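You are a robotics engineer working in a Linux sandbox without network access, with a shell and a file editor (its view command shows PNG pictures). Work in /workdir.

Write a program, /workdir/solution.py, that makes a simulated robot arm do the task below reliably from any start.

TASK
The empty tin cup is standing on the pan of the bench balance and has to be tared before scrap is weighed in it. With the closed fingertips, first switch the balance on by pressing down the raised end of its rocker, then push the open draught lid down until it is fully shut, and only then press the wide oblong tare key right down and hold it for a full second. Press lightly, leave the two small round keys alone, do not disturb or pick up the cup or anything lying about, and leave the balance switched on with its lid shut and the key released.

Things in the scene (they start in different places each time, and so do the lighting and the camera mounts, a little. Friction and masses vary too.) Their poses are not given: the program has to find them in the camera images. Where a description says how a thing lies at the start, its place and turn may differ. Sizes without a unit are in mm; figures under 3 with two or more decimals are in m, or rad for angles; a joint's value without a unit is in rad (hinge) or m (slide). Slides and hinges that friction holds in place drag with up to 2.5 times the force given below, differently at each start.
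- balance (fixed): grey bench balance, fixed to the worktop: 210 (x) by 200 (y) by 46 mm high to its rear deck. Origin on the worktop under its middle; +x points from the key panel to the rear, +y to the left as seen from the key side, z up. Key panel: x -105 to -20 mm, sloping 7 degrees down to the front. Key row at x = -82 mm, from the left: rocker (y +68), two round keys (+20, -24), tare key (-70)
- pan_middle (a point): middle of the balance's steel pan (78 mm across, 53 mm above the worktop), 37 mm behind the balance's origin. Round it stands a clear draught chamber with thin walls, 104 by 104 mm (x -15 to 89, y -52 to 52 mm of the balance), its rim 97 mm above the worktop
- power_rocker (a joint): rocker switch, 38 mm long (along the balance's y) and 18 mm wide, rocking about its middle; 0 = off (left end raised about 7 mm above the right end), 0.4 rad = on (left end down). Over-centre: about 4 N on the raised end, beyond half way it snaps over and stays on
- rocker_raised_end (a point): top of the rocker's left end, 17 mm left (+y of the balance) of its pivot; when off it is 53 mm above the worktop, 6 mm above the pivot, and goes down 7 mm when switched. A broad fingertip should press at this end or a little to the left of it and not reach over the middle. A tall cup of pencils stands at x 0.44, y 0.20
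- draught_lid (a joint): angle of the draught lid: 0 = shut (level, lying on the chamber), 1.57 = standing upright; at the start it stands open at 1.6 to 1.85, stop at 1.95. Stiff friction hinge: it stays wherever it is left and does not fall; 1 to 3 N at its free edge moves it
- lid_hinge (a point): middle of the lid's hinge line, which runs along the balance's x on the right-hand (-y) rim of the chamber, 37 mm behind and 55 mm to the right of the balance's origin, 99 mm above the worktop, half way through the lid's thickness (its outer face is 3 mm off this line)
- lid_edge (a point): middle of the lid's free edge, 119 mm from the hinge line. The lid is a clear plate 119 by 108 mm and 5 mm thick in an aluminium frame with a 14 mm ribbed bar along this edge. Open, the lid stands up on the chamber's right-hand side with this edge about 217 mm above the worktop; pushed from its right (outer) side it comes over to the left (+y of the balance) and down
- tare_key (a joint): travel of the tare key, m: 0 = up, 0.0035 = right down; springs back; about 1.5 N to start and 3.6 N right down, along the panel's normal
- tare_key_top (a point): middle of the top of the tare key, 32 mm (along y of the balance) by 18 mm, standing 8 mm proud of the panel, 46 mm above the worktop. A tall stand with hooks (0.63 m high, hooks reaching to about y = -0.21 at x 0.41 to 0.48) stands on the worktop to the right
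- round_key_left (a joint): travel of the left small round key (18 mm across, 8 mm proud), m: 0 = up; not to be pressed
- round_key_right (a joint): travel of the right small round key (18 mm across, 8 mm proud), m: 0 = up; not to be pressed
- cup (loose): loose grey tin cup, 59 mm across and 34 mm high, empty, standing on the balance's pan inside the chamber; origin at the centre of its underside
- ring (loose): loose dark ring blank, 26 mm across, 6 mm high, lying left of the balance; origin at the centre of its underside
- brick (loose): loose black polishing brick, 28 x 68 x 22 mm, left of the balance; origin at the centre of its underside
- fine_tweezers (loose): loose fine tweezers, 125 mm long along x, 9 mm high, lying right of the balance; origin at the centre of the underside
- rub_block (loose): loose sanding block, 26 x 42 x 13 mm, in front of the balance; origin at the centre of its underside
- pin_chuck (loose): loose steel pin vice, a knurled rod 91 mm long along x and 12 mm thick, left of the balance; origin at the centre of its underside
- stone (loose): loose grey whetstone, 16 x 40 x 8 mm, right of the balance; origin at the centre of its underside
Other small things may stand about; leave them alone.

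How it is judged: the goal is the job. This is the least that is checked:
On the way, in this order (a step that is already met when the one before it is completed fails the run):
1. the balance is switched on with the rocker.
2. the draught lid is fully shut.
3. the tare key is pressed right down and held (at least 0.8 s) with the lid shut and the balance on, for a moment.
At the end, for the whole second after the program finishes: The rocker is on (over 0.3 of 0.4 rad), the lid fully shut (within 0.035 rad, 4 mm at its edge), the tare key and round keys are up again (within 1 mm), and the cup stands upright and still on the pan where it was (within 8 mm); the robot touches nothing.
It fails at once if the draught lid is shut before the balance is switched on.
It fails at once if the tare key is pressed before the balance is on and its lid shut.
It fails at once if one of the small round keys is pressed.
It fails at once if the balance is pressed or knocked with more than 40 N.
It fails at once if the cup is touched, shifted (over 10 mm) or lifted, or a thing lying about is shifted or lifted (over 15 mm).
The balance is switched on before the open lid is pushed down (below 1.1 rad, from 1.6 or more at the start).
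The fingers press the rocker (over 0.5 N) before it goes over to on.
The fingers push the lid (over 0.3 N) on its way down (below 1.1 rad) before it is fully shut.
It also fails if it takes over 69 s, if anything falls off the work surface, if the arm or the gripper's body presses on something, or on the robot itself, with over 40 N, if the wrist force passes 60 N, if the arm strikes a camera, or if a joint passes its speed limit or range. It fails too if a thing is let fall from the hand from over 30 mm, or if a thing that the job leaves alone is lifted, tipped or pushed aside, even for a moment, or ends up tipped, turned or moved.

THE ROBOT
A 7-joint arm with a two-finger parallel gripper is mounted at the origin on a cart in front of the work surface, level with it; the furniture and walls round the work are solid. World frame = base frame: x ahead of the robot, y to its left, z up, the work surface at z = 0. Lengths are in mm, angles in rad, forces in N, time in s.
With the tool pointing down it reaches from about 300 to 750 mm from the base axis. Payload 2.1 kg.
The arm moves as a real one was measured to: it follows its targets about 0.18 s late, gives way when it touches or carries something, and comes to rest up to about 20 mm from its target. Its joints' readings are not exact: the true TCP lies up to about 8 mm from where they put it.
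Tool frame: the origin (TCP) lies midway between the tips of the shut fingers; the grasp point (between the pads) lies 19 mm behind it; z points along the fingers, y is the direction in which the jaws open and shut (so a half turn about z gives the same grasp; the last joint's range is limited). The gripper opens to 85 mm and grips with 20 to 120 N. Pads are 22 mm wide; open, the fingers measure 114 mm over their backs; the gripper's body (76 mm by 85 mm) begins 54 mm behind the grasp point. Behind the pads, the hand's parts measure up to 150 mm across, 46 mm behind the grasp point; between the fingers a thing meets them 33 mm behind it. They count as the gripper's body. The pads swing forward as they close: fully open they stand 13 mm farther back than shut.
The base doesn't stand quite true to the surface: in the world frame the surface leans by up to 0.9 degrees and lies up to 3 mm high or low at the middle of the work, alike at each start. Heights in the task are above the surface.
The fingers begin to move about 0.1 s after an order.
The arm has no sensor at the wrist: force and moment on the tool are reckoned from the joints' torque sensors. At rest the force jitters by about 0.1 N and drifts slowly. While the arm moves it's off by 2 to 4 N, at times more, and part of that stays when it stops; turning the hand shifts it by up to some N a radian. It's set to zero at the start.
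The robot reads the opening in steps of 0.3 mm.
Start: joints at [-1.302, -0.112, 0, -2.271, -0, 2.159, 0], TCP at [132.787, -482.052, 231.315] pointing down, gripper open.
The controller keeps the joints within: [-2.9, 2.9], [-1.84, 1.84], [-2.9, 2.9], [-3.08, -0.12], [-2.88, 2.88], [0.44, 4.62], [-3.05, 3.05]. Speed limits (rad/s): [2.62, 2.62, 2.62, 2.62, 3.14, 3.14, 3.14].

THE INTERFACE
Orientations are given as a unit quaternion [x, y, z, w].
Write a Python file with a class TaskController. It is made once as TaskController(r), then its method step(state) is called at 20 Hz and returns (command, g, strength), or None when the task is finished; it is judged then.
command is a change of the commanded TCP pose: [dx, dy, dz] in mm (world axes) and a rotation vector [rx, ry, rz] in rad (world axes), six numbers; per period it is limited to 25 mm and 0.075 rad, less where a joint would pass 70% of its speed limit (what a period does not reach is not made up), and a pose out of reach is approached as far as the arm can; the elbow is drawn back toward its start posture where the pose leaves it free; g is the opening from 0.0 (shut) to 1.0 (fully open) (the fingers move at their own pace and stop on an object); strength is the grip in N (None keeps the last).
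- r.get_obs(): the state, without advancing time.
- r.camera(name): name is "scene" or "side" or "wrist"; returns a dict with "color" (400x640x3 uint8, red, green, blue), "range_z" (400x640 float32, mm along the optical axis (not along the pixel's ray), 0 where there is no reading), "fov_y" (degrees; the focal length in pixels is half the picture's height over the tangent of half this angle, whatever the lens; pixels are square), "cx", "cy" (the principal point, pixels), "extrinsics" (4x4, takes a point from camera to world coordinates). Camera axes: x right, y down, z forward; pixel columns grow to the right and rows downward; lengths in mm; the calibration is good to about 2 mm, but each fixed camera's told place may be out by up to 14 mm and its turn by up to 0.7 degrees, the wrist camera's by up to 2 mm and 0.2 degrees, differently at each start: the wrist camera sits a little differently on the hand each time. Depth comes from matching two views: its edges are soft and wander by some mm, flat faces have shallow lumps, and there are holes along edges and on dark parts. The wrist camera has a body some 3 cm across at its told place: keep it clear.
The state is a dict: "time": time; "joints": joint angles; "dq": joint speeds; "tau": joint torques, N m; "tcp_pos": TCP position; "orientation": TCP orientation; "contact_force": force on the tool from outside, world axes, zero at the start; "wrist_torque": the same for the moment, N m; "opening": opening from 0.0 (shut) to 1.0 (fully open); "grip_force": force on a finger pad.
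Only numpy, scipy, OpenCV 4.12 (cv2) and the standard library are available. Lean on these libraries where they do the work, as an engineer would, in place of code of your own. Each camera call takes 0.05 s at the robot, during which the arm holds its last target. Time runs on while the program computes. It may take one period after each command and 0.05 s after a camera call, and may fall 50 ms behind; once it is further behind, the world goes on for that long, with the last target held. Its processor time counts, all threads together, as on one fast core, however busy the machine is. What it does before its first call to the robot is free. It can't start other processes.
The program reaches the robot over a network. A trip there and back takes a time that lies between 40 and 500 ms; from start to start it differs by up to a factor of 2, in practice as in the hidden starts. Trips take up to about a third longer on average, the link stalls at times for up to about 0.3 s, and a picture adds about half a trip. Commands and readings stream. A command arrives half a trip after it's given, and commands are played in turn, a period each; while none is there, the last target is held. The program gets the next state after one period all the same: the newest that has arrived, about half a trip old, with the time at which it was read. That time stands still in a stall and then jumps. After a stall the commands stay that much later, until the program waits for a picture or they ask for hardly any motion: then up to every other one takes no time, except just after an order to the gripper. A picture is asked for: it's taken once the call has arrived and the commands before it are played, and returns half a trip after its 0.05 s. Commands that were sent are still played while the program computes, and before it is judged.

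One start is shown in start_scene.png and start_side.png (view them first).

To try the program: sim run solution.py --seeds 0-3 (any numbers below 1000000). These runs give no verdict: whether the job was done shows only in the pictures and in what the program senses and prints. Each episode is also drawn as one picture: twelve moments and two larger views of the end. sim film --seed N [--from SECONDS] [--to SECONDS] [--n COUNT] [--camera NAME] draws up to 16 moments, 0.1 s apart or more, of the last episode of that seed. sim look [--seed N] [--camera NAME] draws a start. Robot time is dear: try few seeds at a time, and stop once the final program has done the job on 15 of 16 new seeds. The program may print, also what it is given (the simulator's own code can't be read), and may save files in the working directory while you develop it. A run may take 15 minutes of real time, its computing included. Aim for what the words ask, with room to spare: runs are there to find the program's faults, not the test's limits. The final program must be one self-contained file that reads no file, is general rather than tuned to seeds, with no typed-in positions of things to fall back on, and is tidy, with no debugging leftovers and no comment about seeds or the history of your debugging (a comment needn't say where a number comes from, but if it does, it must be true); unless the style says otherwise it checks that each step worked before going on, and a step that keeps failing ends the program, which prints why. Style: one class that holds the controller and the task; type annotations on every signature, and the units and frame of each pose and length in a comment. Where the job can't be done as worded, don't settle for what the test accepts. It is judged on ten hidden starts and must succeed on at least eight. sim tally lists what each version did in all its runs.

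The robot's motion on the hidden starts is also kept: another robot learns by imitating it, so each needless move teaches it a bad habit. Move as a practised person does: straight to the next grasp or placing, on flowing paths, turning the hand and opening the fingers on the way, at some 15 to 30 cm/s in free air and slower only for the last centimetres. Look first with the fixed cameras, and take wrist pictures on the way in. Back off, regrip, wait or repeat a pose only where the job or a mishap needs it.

View /workdir/start_scene.png

View /workdir/start_side.png

```bash
cd /workdir; ls -la; sim --help; sim run --help; sim look --help; sim film --help; python3 -V; nproc; python3 -c "import matplotlib; print('mpl')"
```

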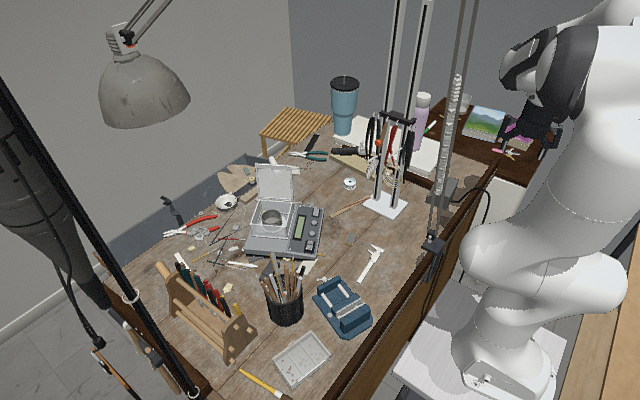

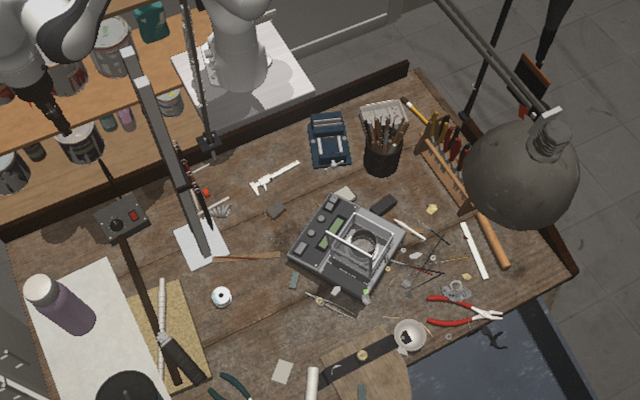

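```text
total 900
drwxr-xr-x  3 agent agent   4096 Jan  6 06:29 .
drwxr-xr-x 23 root  root    4096 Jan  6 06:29 ..
drwxr-xr-x  2 agent agent   4096 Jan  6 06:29 pics
-rw-r--r--  1 agent agent 469491 Jan  1  1970 start_scene.png
-rw-r--r--  1 agent agent 434210 Jan  1  1970 start_side.png
usage: sim [-h] {run,look,film,tally} ...

positional arguments:
  {run,look,film,tally}

options:
  -h, --help            show this help message and exit
usage: sim run [-h] [--seeds SEEDS] [--film] program

positional arguments:
  program

options:
  -h, --help     show this help message and exit
  --seeds SEEDS
  --film
usage: sim look [-h] [--seed SEED] [--camera CAMERA]

options:
  -h, --help       show this help message and exit
  --seed SEED
  --camera CAMERA
usage: sim film [-h] [--seed SEED] [--from START] [--to STOP] [--n N]
                [--camera CAMERA]

options:
  -h, --help       show this help message and exit
  --seed SEED
  --from START
  --to STOP
  --n N
  --camera CAMERA
Python 3.13.15
4
Traceback (most recent call last):
  File "<string>", line 1, in <module>
    import matplotlib; print('mpl')
    ^^^^^^^^^^^^^^^^^
ModuleNotFoundError: No module named 'matplotlib'
```

```bash
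cd /workdir; mkdir -p data; cat > cap.py <<'E'
import numpy as np, pickle, time, os
class TaskController:
    def __init__(s,r):
        s.r=r
    def step(s,st):
        d={'st':st}
        for n in ('scene','side','wrist'):
            d[n]=s.r.camera(n); print(n,s.r.get_obs()['time'],d[n]['fov_y'],d[n]['cx'],d[n]['cy'],np.round(d[n]['extrinsics'],3).tolist())
        print(st)
        k=len(os.listdir('/workdir/data'))
        pickle.dump(d,open(f'/workdir/data/c{k}_{time.time():.0f}.pkl','wb'))
        return None
E
sim run cap.py --seeds 0-3; ls data pics
```

```text
seed 0: ran (1.87 s)
  peaks (forces smoothed over 0.04 s; joint_speed as a share of its limit): {'wrist_N': 0.04, 'joint_speed': 0.0}
  printed:
    scene 0.15 56.38551952480113 319.38875206090285 202.32370282739996 [[-0.804, -0.406, 0.435, 63.012], [-0.595, 0.57, -0.567, 517.917], [-0.017, -0.715, -0.699, 846.509], [0.0, 0.0, 0.0, 1.0]]
    side 0.325 36.82664246096041 308.94843526330027 194.81616856529197 [[0.448, 0.778, -0.44, 1085.061], [0.894, -0.394, 0.213, -323.952], [-0.008, -0.489, -0.872, 1289.885], [0.0, 0.0, 0.0, 1.0]]
    wrist 0.525 57.49353141587976 318.02476845896825 196.86623638896407 [[0.964, 0.257, 0.067, 131.642], [0.266, -0.933, -0.244, -415.253], [-0.001, 0.253, -0.967, 371.438], [0.0, 0.0, 0.0, 1.0]]
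    {'time': 0.0, 'joints': array([-1.30201833e+00, -1.06757384e-01,  3.51594048e-05, -2.27123089e+00,
           -1.97361558e-07,  2.15904569e+00,  3.48769985e-05]), 'dq': array([-0.00325656, -0.00140445, -0.00282632, -0.0001956 ,  0.00152619,
            0.00445967, -0.00141959]), 'tau': array([ 5.94519368e-02, -2.73700016e+01,  1.27650713e-02,  2.33987713e+01,
            6.60585071e-01,  2.54998390e+00,  6.07701469e-02]), 'tcp_pos': array([ 132.60218171, -481.35015486,  228.68706619]), 'orientation': array([ 0.79546979, -0.60598717, -0.00216008, -0.00164297]), 'contact_force': array([0., 0., 0.]), 'wrist_torque': array([-0.00173455, -0.00112197, -0.00260904]), 'grip_force': 0.0, 'opening': 0.9985128805620607}
seed 1: ran (2.08 s)
  peaks (forces smoothed over 0.04 s; joint_speed as a share of its limit): {'wrist_N': 0.04, 'joint_speed': 0.0}
  printed:
    scene 0.2 56.38551952480113 319.38875206090285 202.32370282739996 [[-0.767, -0.444, 0.463, 82.619], [-0.641, 0.537, -0.548, 538.654], [-0.006, -0.718, -0.696, 841.481], [0.0, 0.0, 0.0, 1.0]]
    side 0.4583 36.82664246096041 308.94843526330027 194.81616856529197 [[0.422, 0.795, -0.437, 1102.986], [0.907, -0.374, 0.195, -319.865], [-0.008, -0.478, -0.878, 1313.973], [0.0, 0.0, 0.0, 1.0]]
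    wrist 0.7167 57.49353141587976 318.02476845896825 196.86623638896407 [[0.964, 0.257, 0.067, 131.642], [0.266, -0.933, -0.244, -415.253], [-0.001, 0.253, -0.967, 371.438], [0.0, 0.0, 0.0, 1.0]]
    {'time': 0.0, 'joints': array([-1.30199614e+00, -1.06737049e-01,  4.21578687e-06, -2.27125298e+00,
            6.07057307e-06,  2.15910438e+00, -8.97988472e-06]), 'dq': array([-0.00278695, -0.00021182,  0.00330061,  0.00258257,  0.0019293 ,
            0.00202204, -0.00049955]), 'tau': array([  0.0656676 , -27.32375119,   0.03499934,  23.4538273 ,
             0.70178437,   2.56774731,   0.06004599]), 'tcp_pos': array([ 132.60080625, -481.35564254,  228.67202985]), 'orientation': array([ 0.79547944, -0.60597454, -0.00215099, -0.00164148]), 'contact_force': array([0., 0., 0.]), 'wrist_torque': array([ 0.00257462, -0.00589062,  0.0017428 ]), 'grip_force': 0.0, 'opening': 0.9985128805620607}
seed 2: ran (2.02 s)
  peaks (forces smoothed over 0.04 s; joint_speed as a share of its limit): {'wrist_N': 0.04, 'joint_speed': 0.0}
  printed:
    scene 0.175 56.38551952480113 319.38875206090285 202.32370282739996 [[-0.777, -0.441, 0.45, 55.787], [-0.63, 0.545, -0.553, 524.061], [-0.001, -0.713, -0.701, 847.224], [0.0, 0.0, 0.0, 1.0]]
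    side 0.425 36.82664246096041 308.94843526330027 194.81616856529197 [[0.476, 0.77, -0.425, 1110.261], [0.879, -0.417, 0.231, -319.979], [0.001, -0.483, -0.875, 1310.438], [0.0, 0.0, 0.0, 1.0]]
    wrist 0.6583 57.49353141587976 318.02476845896825 196.86623638896407 [[0.964, 0.257, 0.067, 131.643], [0.266, -0.933, -0.244, -415.253], [-0.001, 0.253, -0.967, 371.437], [0.0, 0.0, 0.0, 1.0]]
    {'time': 0.0, 'joints': array([-1.30196628e+00, -1.06736290e-01,  1.84864322e-05, -2.27123296e+00,
           -1.80698133e-05,  2.15912218e+00,  5.80731905e-06]), 'dq': array([ 0.00195671,  0.00106949,  0.00175782, -0.0025368 ,  0.00153287,
            0.00038345, -0.00149224]), 'tau': array([ 5.86175612e-02, -2.73662038e+01, -3.41255938e-02,  2.33982668e+01,
            6.73255872e-01,  2.55312286e+00,  1.07429857e-02]), 'tcp_pos': array([ 132.62114626, -481.36401508,  228.6822164 ]), 'orientation': array([ 0.79549242, -0.60595758, -0.00214283, -0.00162161]), 'contact_force': array([0., 0., 0.]), 'wrist_torque': array([ 0.00064841,  0.0033828 , -0.0018424 ]), 'grip_force': 0.0, 'opening': 0.9985128805620607}
seed 3: ran (1.86 s)
  peaks (forces smoothed over 0.04 s; joint_speed as a share of its limit): {'wrist_N': 0.04, 'joint_speed': 0.0}
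  printed:
    scene 0.1417 56.38551952480113 319.38875206090285 202.32370282739996 [[-0.761, -0.461, 0.456, 67.967], [-0.648, 0.521, -0.556, 537.529], [0.019, -0.718, -0.695, 852.047], [0.0, 0.0, 0.0, 1.0]]
    side 0.3333 36.82664246096041 308.94843526330027 194.81616856529197 [[0.465, 0.784, -0.412, 1084.589], [0.885, -0.409, 0.221, -318.858], [0.005, -0.467, -0.884, 1308.663], [0.0, 0.0, 0.0, 1.0]]
    wrist 0.5167 57.49353141587976 318.02476845896825 196.86623638896407 [[0.964, 0.257, 0.067, 131.643], [0.266, -0.933, -0.244, -415.253], [-0.001, 0.253, -0.967, 371.438], [0.0, 0.0, 0.0, 1.0]]
    {'time': 0.0, 'joints': array([-1.30198780e+00, -1.06740282e-01, -3.67515408e-06, -2.27123548e+00,
            3.59337305e-05,  2.15909269e+00,  1.28039354e-05]), 'dq': array([ 2.80416109e-04,  1.70329290e-03, -8.00450219e-04, -1.78908656e-03,
           -2.29827330e-05, -2.36955730e-03, -1.91102584e-03]), 'tau': array([ 1.05573811e-01, -2.73464533e+01, -9.97874967e-03,  2.33560285e+01,
            6.72053445e-01,  2.57996777e+00,  6.96986536e-02]), 'tcp_pos': array([ 132.60764394, -481.3584573 ,  228.68052209]), 'orientation': array([ 0.79546796, -0.60598963, -0.00213965, -0.00164891]), 'contact_force': array([0., 0., 0.]), 'wrist_torque': array([-0.00171352, -0.00238211, -0.00364266]), 'grip_force': 0.0, 'opening': 0.9985128805620607}
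4 run
data:
c0_1799217004.pkl
c1_1799217004.pkl
c2_1799217004.pkl
c3_1799217006.pkl

pics:
```

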